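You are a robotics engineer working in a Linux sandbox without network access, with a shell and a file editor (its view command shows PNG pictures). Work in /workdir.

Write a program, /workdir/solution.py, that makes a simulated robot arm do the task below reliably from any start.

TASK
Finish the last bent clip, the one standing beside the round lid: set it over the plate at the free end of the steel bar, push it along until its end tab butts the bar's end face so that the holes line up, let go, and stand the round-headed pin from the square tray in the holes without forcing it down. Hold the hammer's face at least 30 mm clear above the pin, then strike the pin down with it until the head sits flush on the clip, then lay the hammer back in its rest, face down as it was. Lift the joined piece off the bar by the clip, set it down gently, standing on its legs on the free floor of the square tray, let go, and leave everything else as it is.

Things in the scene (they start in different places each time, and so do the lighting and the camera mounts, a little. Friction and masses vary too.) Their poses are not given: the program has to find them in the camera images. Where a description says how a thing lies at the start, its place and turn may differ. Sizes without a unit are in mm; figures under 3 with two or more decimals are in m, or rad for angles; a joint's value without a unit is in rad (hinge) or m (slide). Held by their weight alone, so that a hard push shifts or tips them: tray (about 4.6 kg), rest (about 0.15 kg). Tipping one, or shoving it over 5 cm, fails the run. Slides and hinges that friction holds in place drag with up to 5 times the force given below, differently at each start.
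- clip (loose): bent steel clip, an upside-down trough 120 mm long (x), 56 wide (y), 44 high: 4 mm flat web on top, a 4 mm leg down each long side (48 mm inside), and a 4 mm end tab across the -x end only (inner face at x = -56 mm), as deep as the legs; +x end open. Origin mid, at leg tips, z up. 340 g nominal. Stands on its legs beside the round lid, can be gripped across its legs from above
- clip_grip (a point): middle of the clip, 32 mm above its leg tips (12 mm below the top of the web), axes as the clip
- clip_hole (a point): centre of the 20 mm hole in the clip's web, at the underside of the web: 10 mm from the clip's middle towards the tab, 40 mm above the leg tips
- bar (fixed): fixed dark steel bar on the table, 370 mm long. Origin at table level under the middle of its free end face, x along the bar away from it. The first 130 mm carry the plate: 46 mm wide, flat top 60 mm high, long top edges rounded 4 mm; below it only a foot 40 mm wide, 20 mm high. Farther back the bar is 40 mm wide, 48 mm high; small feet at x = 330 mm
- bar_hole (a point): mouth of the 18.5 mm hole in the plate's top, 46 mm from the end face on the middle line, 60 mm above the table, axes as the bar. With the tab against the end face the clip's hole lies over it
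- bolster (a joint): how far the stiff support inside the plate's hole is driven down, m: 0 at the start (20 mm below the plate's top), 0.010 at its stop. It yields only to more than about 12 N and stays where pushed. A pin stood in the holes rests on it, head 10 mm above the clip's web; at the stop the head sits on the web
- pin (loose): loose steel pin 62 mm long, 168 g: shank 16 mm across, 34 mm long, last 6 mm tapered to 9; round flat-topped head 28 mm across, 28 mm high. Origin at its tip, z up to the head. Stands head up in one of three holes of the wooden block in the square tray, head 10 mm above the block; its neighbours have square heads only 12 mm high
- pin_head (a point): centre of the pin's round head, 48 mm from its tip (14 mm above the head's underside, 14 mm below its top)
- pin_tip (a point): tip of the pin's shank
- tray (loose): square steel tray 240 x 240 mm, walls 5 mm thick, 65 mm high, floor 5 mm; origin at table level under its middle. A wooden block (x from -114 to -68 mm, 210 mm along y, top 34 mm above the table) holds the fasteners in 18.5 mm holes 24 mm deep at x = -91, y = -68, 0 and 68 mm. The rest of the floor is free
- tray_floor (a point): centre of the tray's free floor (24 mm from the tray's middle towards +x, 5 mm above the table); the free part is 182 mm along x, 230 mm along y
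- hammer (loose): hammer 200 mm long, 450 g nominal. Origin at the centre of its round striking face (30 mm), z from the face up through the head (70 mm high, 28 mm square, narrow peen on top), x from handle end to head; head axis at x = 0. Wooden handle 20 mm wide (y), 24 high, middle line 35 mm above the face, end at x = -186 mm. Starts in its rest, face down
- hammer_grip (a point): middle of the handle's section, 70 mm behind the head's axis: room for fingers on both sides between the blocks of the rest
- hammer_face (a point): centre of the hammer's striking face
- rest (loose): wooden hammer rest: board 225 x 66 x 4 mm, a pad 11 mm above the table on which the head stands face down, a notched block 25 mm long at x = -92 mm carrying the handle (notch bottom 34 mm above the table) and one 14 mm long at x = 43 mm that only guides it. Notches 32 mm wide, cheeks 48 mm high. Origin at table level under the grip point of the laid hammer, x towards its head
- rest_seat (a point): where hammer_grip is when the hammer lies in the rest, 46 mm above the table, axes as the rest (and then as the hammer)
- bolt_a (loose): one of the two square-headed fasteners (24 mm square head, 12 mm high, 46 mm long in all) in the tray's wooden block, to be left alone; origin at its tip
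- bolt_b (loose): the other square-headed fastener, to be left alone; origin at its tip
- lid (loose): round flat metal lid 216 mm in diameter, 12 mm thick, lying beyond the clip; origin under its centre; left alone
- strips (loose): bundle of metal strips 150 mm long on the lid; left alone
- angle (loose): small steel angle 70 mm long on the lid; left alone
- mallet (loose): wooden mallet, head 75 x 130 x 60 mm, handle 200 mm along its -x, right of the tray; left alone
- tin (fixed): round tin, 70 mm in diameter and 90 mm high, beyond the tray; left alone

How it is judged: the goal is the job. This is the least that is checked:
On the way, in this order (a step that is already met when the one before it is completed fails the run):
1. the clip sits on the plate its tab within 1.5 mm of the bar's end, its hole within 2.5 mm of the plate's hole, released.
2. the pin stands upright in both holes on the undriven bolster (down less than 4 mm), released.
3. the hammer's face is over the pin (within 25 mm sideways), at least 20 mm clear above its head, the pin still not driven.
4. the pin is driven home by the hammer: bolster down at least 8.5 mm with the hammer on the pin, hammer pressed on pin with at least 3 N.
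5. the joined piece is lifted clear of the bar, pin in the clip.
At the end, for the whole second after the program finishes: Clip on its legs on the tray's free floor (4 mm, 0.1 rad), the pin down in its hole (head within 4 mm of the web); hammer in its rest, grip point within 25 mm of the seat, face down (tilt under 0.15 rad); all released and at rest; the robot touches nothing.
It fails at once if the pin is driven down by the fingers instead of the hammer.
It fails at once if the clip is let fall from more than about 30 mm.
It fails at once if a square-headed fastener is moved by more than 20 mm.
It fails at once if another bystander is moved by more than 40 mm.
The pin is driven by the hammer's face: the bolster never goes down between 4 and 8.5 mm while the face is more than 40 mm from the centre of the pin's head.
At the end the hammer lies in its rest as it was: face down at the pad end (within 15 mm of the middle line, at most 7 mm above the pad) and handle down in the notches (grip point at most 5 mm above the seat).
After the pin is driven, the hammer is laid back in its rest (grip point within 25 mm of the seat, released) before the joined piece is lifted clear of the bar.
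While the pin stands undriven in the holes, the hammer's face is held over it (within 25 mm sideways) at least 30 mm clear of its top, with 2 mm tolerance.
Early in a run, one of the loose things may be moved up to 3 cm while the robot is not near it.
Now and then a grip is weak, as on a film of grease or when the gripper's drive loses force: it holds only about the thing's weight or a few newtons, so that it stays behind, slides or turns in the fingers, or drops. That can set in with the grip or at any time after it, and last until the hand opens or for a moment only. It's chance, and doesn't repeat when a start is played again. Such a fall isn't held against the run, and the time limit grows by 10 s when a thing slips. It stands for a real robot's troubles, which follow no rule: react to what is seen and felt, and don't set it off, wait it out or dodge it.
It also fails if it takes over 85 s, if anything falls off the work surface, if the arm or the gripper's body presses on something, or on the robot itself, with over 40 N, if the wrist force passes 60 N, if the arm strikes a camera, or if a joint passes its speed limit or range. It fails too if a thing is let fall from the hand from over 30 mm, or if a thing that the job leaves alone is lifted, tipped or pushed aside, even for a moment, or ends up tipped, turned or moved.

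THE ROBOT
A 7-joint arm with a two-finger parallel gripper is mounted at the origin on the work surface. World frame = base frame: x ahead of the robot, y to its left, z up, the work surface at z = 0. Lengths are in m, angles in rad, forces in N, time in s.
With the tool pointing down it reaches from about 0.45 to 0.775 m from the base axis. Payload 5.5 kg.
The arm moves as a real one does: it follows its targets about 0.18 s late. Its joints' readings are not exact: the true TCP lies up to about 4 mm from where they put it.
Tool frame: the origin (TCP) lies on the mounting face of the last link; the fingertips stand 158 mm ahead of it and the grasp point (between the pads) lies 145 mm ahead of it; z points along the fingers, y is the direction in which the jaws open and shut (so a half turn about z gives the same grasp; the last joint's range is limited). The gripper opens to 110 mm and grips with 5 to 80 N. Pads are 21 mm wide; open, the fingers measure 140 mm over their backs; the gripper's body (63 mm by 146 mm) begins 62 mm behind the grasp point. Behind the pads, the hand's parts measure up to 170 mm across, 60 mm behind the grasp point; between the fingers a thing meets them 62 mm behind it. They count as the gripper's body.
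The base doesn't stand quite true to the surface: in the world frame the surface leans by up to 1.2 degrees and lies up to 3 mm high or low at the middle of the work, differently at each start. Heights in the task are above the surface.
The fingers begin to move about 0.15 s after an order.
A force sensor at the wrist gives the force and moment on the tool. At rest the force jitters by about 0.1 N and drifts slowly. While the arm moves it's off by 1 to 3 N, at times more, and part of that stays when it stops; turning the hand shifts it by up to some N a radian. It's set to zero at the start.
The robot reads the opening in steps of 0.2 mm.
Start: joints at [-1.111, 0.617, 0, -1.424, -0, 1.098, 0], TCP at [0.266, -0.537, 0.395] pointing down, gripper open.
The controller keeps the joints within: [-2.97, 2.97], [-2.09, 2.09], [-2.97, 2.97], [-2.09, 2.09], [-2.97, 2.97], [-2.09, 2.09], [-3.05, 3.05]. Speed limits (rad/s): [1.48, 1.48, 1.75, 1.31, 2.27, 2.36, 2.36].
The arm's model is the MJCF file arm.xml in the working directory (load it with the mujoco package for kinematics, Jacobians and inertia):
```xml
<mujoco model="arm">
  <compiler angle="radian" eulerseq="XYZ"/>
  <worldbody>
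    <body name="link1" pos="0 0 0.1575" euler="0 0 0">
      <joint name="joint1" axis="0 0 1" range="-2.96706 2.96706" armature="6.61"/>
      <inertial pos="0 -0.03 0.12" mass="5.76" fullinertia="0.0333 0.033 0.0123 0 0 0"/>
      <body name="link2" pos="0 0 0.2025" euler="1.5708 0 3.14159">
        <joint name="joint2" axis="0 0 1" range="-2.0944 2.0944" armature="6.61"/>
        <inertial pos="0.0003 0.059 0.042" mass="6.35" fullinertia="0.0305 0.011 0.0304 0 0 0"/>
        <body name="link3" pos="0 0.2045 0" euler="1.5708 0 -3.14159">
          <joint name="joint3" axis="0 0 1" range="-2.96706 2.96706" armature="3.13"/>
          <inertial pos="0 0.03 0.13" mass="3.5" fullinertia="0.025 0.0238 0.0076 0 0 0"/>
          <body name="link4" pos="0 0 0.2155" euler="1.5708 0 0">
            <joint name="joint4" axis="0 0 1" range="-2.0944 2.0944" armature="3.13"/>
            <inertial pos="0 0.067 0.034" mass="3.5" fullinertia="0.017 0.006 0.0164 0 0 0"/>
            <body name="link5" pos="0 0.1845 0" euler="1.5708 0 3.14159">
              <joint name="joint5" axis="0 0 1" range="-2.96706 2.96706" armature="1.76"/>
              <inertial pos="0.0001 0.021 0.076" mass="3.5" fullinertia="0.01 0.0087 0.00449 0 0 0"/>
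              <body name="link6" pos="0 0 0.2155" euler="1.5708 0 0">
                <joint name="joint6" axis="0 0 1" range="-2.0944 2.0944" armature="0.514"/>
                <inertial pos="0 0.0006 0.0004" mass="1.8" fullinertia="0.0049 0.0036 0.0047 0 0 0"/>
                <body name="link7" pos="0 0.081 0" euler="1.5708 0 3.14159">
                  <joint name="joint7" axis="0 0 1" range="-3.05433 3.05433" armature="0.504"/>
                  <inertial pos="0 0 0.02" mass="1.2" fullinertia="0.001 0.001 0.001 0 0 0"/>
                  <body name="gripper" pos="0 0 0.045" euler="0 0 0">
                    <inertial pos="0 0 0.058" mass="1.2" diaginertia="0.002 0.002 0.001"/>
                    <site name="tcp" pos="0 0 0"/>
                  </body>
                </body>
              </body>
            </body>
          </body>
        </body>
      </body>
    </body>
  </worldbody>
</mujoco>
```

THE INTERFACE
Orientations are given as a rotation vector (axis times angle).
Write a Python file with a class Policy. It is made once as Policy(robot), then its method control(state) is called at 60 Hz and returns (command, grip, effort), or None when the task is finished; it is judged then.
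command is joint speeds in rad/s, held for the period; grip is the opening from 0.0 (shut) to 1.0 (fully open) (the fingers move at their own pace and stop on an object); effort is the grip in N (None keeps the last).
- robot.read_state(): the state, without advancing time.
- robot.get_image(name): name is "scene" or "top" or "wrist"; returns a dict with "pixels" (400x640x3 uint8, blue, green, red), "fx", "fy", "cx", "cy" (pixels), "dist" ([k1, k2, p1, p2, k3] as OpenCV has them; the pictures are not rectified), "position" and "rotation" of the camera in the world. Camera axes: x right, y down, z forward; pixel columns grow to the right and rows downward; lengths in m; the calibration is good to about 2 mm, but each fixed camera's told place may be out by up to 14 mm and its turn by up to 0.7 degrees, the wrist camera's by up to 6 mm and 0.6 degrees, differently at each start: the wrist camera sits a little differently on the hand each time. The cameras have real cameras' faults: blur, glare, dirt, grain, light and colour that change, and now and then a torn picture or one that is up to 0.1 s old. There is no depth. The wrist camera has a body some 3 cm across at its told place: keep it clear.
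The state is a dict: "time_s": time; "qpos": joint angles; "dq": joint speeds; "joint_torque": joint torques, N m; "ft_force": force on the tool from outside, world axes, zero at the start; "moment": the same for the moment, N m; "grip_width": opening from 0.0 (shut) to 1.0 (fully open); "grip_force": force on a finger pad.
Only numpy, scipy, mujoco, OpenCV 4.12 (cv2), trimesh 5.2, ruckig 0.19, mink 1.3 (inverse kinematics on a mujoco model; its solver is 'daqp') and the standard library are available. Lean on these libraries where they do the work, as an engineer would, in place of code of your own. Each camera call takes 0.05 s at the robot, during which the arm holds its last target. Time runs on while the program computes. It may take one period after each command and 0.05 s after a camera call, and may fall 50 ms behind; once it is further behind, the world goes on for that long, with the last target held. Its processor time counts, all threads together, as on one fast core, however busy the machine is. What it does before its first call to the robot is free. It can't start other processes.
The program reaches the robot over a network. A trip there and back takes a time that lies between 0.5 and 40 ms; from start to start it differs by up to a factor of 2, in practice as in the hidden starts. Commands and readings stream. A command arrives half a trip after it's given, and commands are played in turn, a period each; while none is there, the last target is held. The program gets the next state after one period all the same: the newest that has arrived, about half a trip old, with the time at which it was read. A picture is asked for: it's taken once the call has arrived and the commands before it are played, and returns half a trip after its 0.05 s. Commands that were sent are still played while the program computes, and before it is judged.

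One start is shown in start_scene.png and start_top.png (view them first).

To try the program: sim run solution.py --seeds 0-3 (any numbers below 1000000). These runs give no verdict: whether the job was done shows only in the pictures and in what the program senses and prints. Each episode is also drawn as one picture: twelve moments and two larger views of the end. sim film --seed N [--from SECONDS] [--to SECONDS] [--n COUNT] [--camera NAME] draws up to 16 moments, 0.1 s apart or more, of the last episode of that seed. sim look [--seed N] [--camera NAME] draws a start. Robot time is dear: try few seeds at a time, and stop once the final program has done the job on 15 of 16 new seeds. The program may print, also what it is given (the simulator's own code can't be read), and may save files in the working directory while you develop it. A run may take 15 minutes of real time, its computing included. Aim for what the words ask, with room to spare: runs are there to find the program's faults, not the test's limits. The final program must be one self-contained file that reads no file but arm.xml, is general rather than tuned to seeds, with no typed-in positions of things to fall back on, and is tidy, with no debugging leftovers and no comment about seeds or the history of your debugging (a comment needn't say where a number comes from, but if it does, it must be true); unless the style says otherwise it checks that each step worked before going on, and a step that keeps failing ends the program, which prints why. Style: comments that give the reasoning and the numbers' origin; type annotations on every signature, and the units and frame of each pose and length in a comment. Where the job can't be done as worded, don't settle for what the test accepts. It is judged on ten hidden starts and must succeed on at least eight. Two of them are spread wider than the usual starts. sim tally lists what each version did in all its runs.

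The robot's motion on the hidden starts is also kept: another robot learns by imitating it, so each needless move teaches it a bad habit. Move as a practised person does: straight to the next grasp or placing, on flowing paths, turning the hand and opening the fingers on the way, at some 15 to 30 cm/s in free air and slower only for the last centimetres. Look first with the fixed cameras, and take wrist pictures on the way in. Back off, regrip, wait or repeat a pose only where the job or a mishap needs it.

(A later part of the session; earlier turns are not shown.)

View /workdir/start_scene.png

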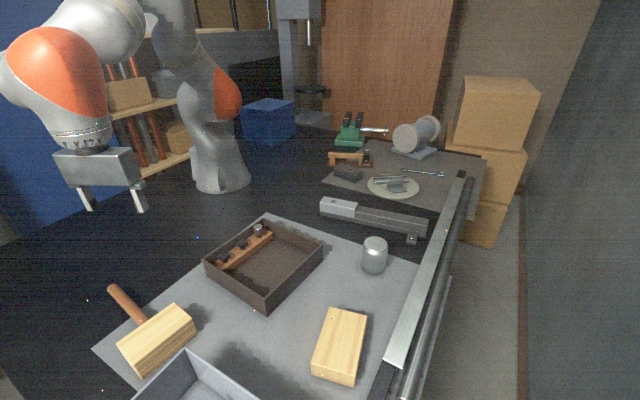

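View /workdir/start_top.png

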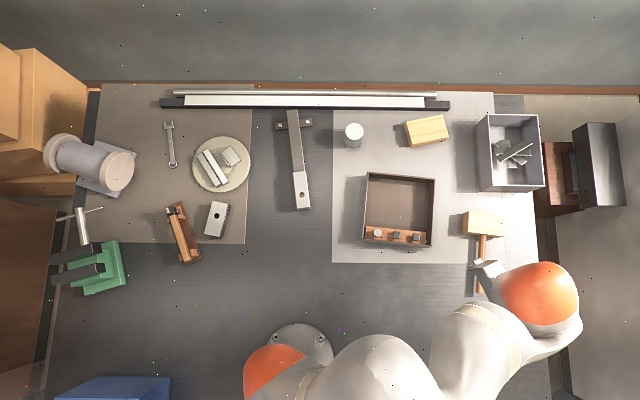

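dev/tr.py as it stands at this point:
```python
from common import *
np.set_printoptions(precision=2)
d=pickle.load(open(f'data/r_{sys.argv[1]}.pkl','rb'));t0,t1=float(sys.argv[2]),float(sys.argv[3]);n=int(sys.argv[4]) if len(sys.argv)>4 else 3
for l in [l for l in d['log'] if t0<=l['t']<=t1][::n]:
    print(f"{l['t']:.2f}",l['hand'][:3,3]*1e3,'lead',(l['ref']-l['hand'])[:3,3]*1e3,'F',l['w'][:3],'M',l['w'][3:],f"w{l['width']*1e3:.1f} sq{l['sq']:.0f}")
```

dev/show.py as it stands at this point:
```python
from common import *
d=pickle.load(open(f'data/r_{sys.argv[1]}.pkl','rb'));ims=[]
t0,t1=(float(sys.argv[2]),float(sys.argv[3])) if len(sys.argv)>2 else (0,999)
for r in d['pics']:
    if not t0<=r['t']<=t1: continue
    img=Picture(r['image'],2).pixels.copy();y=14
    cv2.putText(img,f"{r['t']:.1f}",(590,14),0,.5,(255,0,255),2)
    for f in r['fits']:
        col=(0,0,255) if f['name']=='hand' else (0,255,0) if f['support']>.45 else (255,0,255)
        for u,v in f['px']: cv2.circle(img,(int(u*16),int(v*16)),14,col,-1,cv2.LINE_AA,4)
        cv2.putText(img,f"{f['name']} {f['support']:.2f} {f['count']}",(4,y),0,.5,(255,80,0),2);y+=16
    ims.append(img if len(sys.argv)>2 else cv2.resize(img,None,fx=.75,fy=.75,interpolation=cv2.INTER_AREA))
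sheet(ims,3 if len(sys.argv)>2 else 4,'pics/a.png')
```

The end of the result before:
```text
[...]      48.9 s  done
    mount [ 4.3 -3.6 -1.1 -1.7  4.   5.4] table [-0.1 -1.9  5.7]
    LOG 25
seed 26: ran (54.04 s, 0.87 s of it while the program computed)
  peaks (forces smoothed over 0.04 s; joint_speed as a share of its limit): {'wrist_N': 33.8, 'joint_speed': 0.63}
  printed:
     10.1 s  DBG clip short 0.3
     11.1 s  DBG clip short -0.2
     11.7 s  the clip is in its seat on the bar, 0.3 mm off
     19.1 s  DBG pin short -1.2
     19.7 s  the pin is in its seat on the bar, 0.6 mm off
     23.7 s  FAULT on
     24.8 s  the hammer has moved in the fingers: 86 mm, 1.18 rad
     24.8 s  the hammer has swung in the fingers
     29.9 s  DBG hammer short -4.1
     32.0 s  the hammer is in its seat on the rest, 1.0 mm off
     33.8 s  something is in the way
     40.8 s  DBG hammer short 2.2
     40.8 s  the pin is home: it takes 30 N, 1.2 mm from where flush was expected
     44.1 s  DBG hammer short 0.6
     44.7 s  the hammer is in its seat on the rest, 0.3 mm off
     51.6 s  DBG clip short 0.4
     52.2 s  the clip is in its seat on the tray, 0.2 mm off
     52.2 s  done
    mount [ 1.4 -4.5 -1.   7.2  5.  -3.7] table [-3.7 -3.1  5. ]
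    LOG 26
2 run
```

```bash
cd /workdir && sim film --seed 26 --from 23.5 --to 37 --n 16; python dev/tr.py 26 27 35 6 | cut -c1-135; sim tally | tail -2
```

```text
picture: /workdir/pics/part_1_26.png
27.00 [540.29 457.44 146.31] lead [ 0.21  0.37 -9.15] F [-0.52  0.67 -5.95] M [-0.01  0.01 -0.  ] w19.9 sq80
27.10 [540.34 457.61 141.14] lead [ 0.14  0.18 -7.97] F [-0.73  0.27 -5.61] M [-0.01  0.01  0.  ] w19.9 sq80
27.20 [540.35 457.67 136.75] lead [ 0.1   0.11 -7.58] F [ 0.23 -0.09 -4.27] M [-0.01 -0.    0.01] w19.9 sq80
27.30 [540.35 457.68 132.62] lead [ 0.08  0.09 -7.45] F [-0.09  0.49 -4.38] M [-0.01  0.01  0.01] w19.9 sq80
27.40 [540.33 457.68 128.58] lead [ 0.08  0.09 -7.41] F [-0.32 -0.42 -4.86] M [-0.01  0.01  0.02] w19.9 sq80
27.50 [540.31 457.68 124.56] lead [ 0.09  0.08 -7.4 ] F [ 0.01  0.51 -5.09] M [-0.02  0.01  0.01] w19.9 sq80
27.60 [540.29 457.66 120.56] lead [ 0.09  0.08 -7.39] F [-0.1   0.06 -4.57] M [-0.02 -0.    0.01] w19.9 sq80
27.70 [540.28 457.66 116.57] lead [ 0.08  0.08 -7.35] F [-0.35  0.22 -4.64] M [-0.01  0.    0.02] w19.9 sq80
27.80 [540.25 457.64 112.58] lead [ 0.09  0.09 -6.31] F [ 0.11  0.66 -5.34] M [-0.01  0.01  0.01] w19.9 sq80
27.90 [540.22 457.62 108.99] lead [ 0.12  0.11 -4.63] F [ 0.38  0.02 -4.97] M [-0.02  0.01  0.01] w19.9 sq80
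28.00 [540.19 457.61 106.25] lead [ 0.14  0.12 -3.12] F [ 0.16 -0.09 -5.19] M [-0.02  0.01  0.01] w19.9 sq80
28.10 [540.19 457.61 104.33] lead [ 0.14  0.11 -2.  ] F [ 0.41 -0.19 -4.97] M [-0.01  0.    0.  ] w19.9 sq80
28.20 [540.19 457.6  103.04] lead [ 0.14  0.12 -1.25] F [ 0.16  0.27 -4.83] M [-0.01  0.    0.  ] w19.9 sq80
28.30 [540.19 457.6  102.18] lead [ 0.14  0.12 -0.89] F [-0.14  0.28 -4.72] M [-0.01  0.01  0.01] w19.9 sq80
28.40 [540.19 457.61 101.55] lead [ 0.13  0.11 -0.76] F [-0.47  0.42 -4.88] M [-0.01  0.    0.02] w19.9 sq80
28.50 [540.19 457.6  101.01] lead [ 0.13  0.11 -0.72] F [-0.29  0.43 -4.84] M [-0.01  0.01  0.01] w19.9 sq80
28.60 [540.18 457.61 100.49] lead [ 0.13  0.11 -0.7 ] F [ 0.03  0.5  -4.71] M [-0.01 -0.    0.01] w19.9 sq80
28.70 [540.18 457.6   99.99] lead [ 0.13  0.11 -0.7 ] F [-0.14  0.35 -4.71] M [-0.01  0.01  0.01] w19.9 sq80
28.80 [540.17 457.61  99.49] lead [ 0.14  0.1  -0.7 ] F [-0.19  0.35 -4.84] M [-0.01  0.    0.01] w19.9 sq80
28.90 [540.18 457.6   98.99] lead [ 0.13  0.11 -0.7 ] F [-0.16  0.14 -4.91] M [-0.01  0.01  0.01] w19.9 sq80
29.00 [540.18 457.6   98.49] lead [ 0.13  0.11 -0.7 ] F [ 0.03  0.3  -4.87] M [-0.01 -0.    0.01] w19.9 sq80
29.10 [540.17 457.6   97.99] lead [ 0.13  0.11 -0.7 ] F [ 0.04  0.23 -4.89] M [-0.01  0.01  0.01] w19.9 sq80
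29.20 [540.17 457.6   97.49] lead [ 0.13  0.11 -0.7 ] F [ 0.07  0.3  -5.12] M [-0.01  0.    0.01] w19.9 sq80
29.30 [540.17 457.6   96.99] lead [ 0.13  0.11 -0.7 ] F [-0.2  0.1 -5. ] M [-0.02  0.01  0.01] w19.9 sq80
29.40 [540.16 457.6   96.48] lead [ 0.13  0.11 -0.69] F [-0.29  0.08 -4.97] M [-0.01  0.01  0.02] w19.9 sq80
29.50 [540.16 457.59  95.99] lead [ 0.13  0.11 -0.7 ] F [-0.27  0.16 -4.98] M [-0.02  0.01  0.01] w19.9 sq80
29.60 [540.16 457.59  95.49] lead [ 0.13  0.11 -0.7 ] F [-0.16  0.03 -5.  ] M [-0.02 -0.    0.01] w19.9 sq80
29.70 [540.16 457.59  94.98] lead [ 0.13  0.11 -0.69] F [-0.03  0.14 -4.79] M [-0.01  0.    0.01] w19.9 sq80
29.80 [540.15 457.59  94.49] lead [ 0.13  0.11 -0.7 ] F [-0.13  0.1  -4.82] M [-0.01  0.    0.01] w19.9 sq80
29.90 [540.17 457.59  94.03] lead [ 0.11  0.11 -0.74] F [-0.24 -0.02 -2.78] M [-0.05  0.07  0.02] w19.9 sq80
30.00 [540.2  457.63  93.75] lead [-0.4   0.41  1.11] F [-0.73 -0.37  0.06] M [-0.16  0.22  0.01] w19.9 sq6
30.10 [540.03 457.68  94.05] lead [-4.65  0.63  3.88] F [ 0.55 -0.13 -4.13] M [-0.03 -0.11  0.01] w19.9 sq6
30.20 [538.04 457.89  95.53] lead [-10.53   0.24   3.39] F [ 0.91  0.44 -5.25] M [-0.01 -0.08  0.  ] w19.9 sq6
30.30 [533.17 458.03  97.4 ] lead [-15.14   0.14   0.35] F [ 0.66  0.68 -4.31] M [-0.01 -0.06  0.01] w19.9 sq6
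30.40 [525.66 458.09  97.79] lead [-17.36   0.41  -1.85] F [ 0.27  0.32 -5.34] M [-0.02 -0.03  0.01] w19.9 sq6
30.50 [516.72 458.28  96.89] lead [-17.71   0.65  -3.37] F [ 0.28 -0.06 -4.69] M [-0.02 -0.    0.01] w19.9 sq6
30.60 [507.48 458.62  95.18] lead [-17.18   0.72  -4.75] F [-0.38 -0.15 -3.86] M [-0.02 -0.07  0.01] w19.9 sq6
30.70 [498.79 459.19  93.14] lead [-16.71   0.53  -6.49] F [ 4.06 -0.16 10.15] M [-0.06 -0.68  0.01] w19.9 sq6
30.80 [490.39 459.7   90.29] lead [-16.07   0.37  -8.1 ] F [4.14 0.44 9.74] M [-0.02 -0.65  0.  ] w19.9 sq6
30.90 [482.13 460.07  86.43] lead [-15.13   0.36  -9.34] F [ 1.05 -0.04  8.85] M [-0.01 -0.4   0.01] w19.9 sq6
31.00 [474.26 460.42  81.84] lead [-14.04   0.35 -10.47] F [0.36 0.5  7.31] M [ 0.   -0.2   0.01] w19.9 sq6
31.10 [466.83 460.69  76.51] lead [-12.68   0.31 -11.42] F [-1.93  1.03  5.34] M [0.05 0.23 0.01] w19.9 sq6
31.20 [459.98 461.    70.7 ] lead [ -9.69   0.13 -11.38] F [-2.54 -0.12  3.76] M [0.03 0.32 0.01] w19.9 sq6
31.30 [454.43 461.14  64.67] lead [-4.37  0.01 -7.02] F [-2.14  1.39  0.84] M [0.02 0.26 0.01] w19.9 sq6
31.40 [451.55 461.19  60.44] lead [-1.49 -0.04 -2.8 ] F [-1.84  0.76  0.62] M [0.04 0.2  0.02] w19.9 sq6
31.50 [450.47 461.17  58.59] lead [-0.41 -0.02 -0.96] F [-1.98  0.58  0.6 ] M [0.02 0.17 0.01] w19.9 sq6
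31.60 [450.16 461.17  57.96] lead [-0.1  -0.03 -0.32] F [-0.23 -0.05 -0.15] M [-0.02  0.    0.01] w23.0 sq0
31.70 [450.11 461.14  57.74] lead [-0.05  0.    1.38] F [-0.07  0.21 -0.21] M [-0.   -0.01  0.01] w45.2 sq0
31.80 [450.04 461.11  58.2 ] lead [0.02 0.03 8.42] F [ 0.19  0.4  -0.51] M [ 0.   -0.01  0.01] w49.4 sq0
31.90 [449.97 461.06  61.65] lead [ 0.09  0.08 17.42] F [ 0.53  0.83 -1.08] M [-0.01  0.01  0.01] w49.9 sq0
32.00 [450.   461.08  69.81] lead [ 0.06  0.06 21.16] F [ 0.47  1.41 -1.53] M [-0.01  0.    0.01] w50.1 sq0
32.34 [450.09 461.17  90.37] lead [ 1.33 -0.05  8.23] F [-0.11  0.45 -1.14] M [-0.01 -0.    0.02] w50.1 sq0
32.44 [450.49 461.1   94.02] lead [ 6.11  0.39 11.67] F [-0.88  0.04 -1.25] M [-0.    0.04  0.01] w50.1 sq0
32.61 [455.22 461.45 103.29] lead [ 5.1   0.03 13.47] F [-0.74  0.06  0.06] M [-0.01 -0.01  0.01] w50.1 sq0
32.71 [457.79 461.44 109.42] lead [ 2.77 -0.03 19.74] F [-0.01  0.35 -1.07] M [-0.   -0.02  0.02] w50.1 sq0
32.81 [459.57 461.43 119.18] lead [ 0.99 -0.02 18.13] F [ 0.31  0.61 -0.8 ] M [-0.   -0.02  0.  ] w50.1 sq0
32.91 [460.31 461.5  129.09] lead [ 0.24 -0.09  8.65] F [-0.08 -0.08  0.77] M [-0.01  0.    0.  ] w50.1 sq0
33.01 [460.59 461.55 134.81] lead [-0.03 -0.14 -4.64] F [-0.02  0.17  1.77] M [-0.01  0.    0.01] w50.1 sq0
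33.11 [460.69 461.57 133.89] lead [ -0.13  -0.16 -17.83] F [ 0.05 -0.06  1.32] M [-0.   -0.01  0.01] w50.1 sq0
33.21 [460.72 461.57 125.93] lead [ -0.16  -0.17 -25.86] F [-0.42 -0.18  1.07] M [-0.01 -0.01  0.01] w50.1 sq0
33.31 [460.71 461.56 113.1 ] lead [ -0.15  -0.16 -29.02] F [-0.59  0.49  0.42] M [-0.01  0.    0.01] w50.1 sq0
33.41 [460.68 461.54  98.14] lead [ -0.12  -0.14 -29.78] F [-0.12 -0.16 -0.15] M [-0.01  0.    0.01] w50.1 sq0
33.51 [460.68 461.54  82.63] lead [ -0.12  -0.13 -26.25] F [-1.46 -0.57  0.41] M [-0.01 -0.    0.01] w50.1 sq0
33.61 [460.63 461.5   68.44] lead [ -0.08  -0.09 -17.9 ] F [ 0.64  0.54 -1.3 ] M [-0.   -0.02  0.01] w50.1 sq0
33.71 [460.52 461.39  58.07] lead [  0.04   0.02 -11.73] F [-0.07  0.5  -0.95] M [-0.   -0.01  0.01] w50.1 sq0
33.81 [460.82 461.58  52.09] lead [-0.27 -0.17 -8.63] F [ 0.01 -3.48  6.15] M [-0.59 -0.14  0.04] w50.8 sq6
33.91 [460.85 461.36  47.23] lead [-0.29  0.05 -3.8 ] F [-0.04 -3.92 11.72] M [-0.76 -0.05 -0.01] w51.7 sq6
34.01 [460.81 461.36  45.01] lead [-0.25  0.05 -1.58] F [-0.48 -2.92 11.65] M [-0.81  0.01 -0.02] w51.7 sq6
34.11 [460.82 461.35  44.23] lead [-0.26  0.05 -0.79] F [-0.55 -3.49 12.15] M [-0.87  0.05 -0.02] w51.7 sq6
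34.33 [460.81 461.35  43.89] lead [-0.26  0.05  1.02] F [-0.82 -3.81 13.45] M [-0.96  0.11 -0.03] w51.7 sq6
34.43 [460.71 461.32  44.15] lead [-0.15  0.08  8.4 ] F [ 0.26  0.24 -6.72] M [ 0.   -0.02  0.01] w51.7 sq6
34.53 [460.3  461.15  47.24] lead [ 0.26  0.26 20.65] F [ 0.13 -0.37 -8.26] M [-0.04  0.01  0.01] w51.7 sq6
34.63 [460.28 461.14  56.49] lead [ 0.28  0.27 30.99] F [ 0.08  0.09 -8.59] M [-0.02 -0.01  0.02] w51.7 sq6
34.73 [460.39 461.24  71.56] lead [ 0.17  0.16 35.92] F [ 0.2   0.62 -7.39] M [-0.02 -0.    0.01] w51.7 sq6
34.83 [460.51 461.36  89.79] lead [ 0.04  0.05 37.69] F [ 0.64 -1.49 -6.05] M [-0.02 -0.    0.01] w51.7 sq6
34.93 [460.59 461.43 109.21] lead [-0.03 -0.02 38.27] F [-0.02  1.38 -7.36] M [-0.02 -0.01  0.01] w51.7 sq6
version 9, dev/dbg.py: 2 runs, on seeds 25-26; peak wrist force 34 N, highest fall 84 mm, largest shift of a thing to be left alone 0 mm
The program as it stands hasn't run.
```

View /workdir/pics/part_1_26.png

```bash
cd /workdir && python dev/show.py 26 24 37; python dev/tr.py 26 34.9 36.5 8 | cut -c1-135
```

View /workdir/pics/a.png

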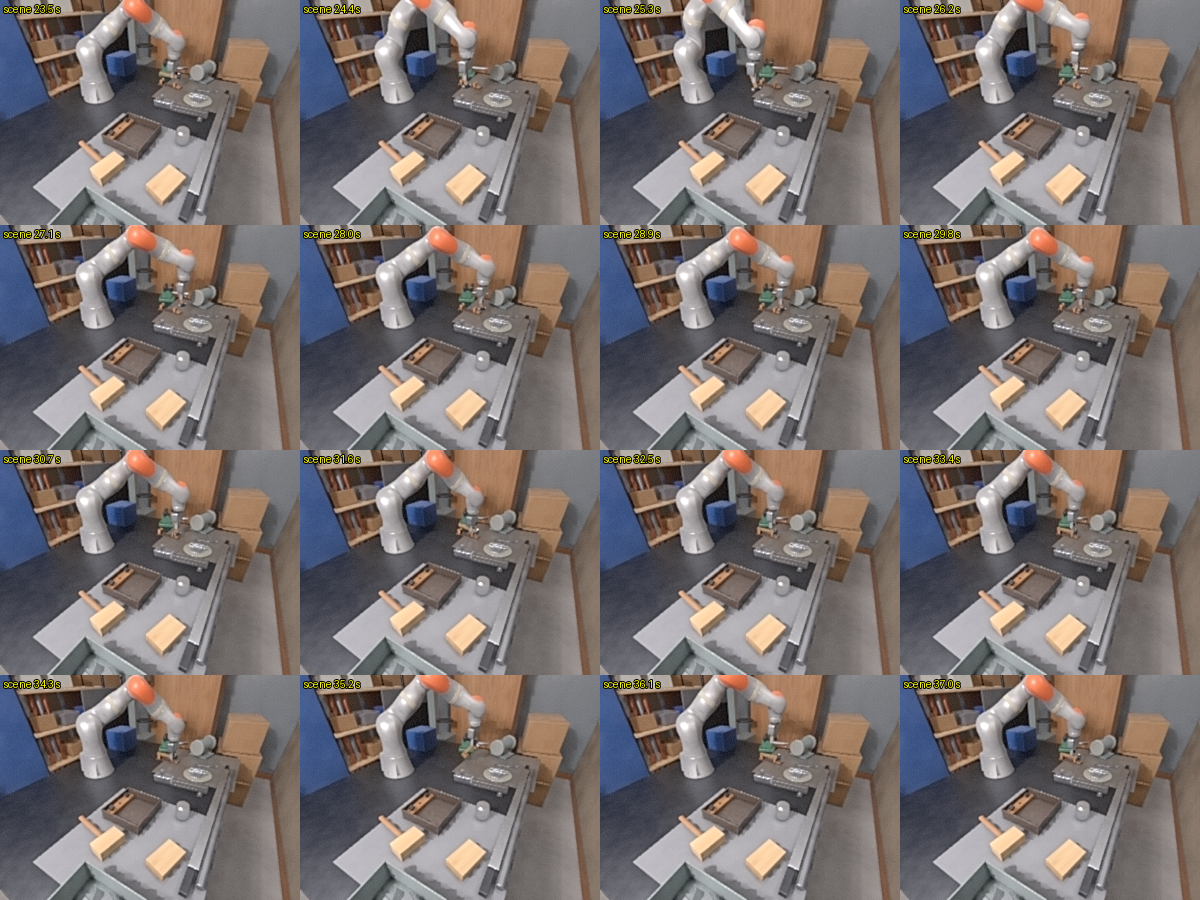

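```text
34.90 [460.56 461.42 102.67] lead [-0.01 -0.01 38.14] F [ 0.19  0.17 -6.77] M [-0.02 -0.01  0.01] w51.7 sq6
35.03 [460.61 461.46 129.  ] lead [-0.06 -0.06 38.33] F [-0.83  0.03 -6.49] M [-0.02 -0.    0.01] w51.7 sq6
35.17 [460.64 461.5  155.35] lead [-0.08 -0.09 32.72] F [-0.7   0.66 -6.34] M [-0.02 -0.02  0.01] w51.7 sq6
35.30 [460.8  461.65 178.16] lead [-0.24 -0.24 17.41] F [-0.88 -0.7   1.76] M [-0.01 -0.    0.01] w74.5 sq0
35.43 [460.74 461.59 190.74] lead [-0.19 -0.18  5.17] F [-0.28 -0.17  1.34] M [-0.01  0.    0.  ] w107.2 sq0
35.57 [460.63 461.48 194.7 ] lead [-0.07 -0.07  1.22] F [ 0.04 -0.09  0.47] M [-0.01 -0.    0.01] w109.9 sq0
35.70 [460.58 461.43 195.63] lead [-0.02 -0.02  0.28] F [-0.01  0.15 -0.01] M [-0.01 -0.    0.  ] w109.9 sq0
35.89 [460.56 461.41 195.88] lead [ 0.11  0.15 -0.9 ] F [-0.22  0.24 -0.1 ] M [-0.01  0.    0.01] w109.9 sq0
36.02 [460.65 461.55 195.09] lead [  0.06   0.07 -10.31] F [0.02 0.46 0.82] M [-0.01 -0.    0.01] w98.6 sq0
36.16 [460.8  461.71 188.11] lead [ -0.09  -0.09 -23.43] F [-0.47  0.13  1.78] M [-0.01 -0.01  0.  ] w56.4 sq0
36.35 [460.71 461.63 165.57] lead [  0.08   0.09 -22.23] F [-0.45 -0.66 -1.23] M [-0.02 -0.01  0.01] w50.1 sq0
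36.48 [460.89 461.83 150.32] lead [  0.03   0.06 -28.31] F [-0.96  0.73  0.45] M [-0.01  0.    0.01] w50.1 sq0
```

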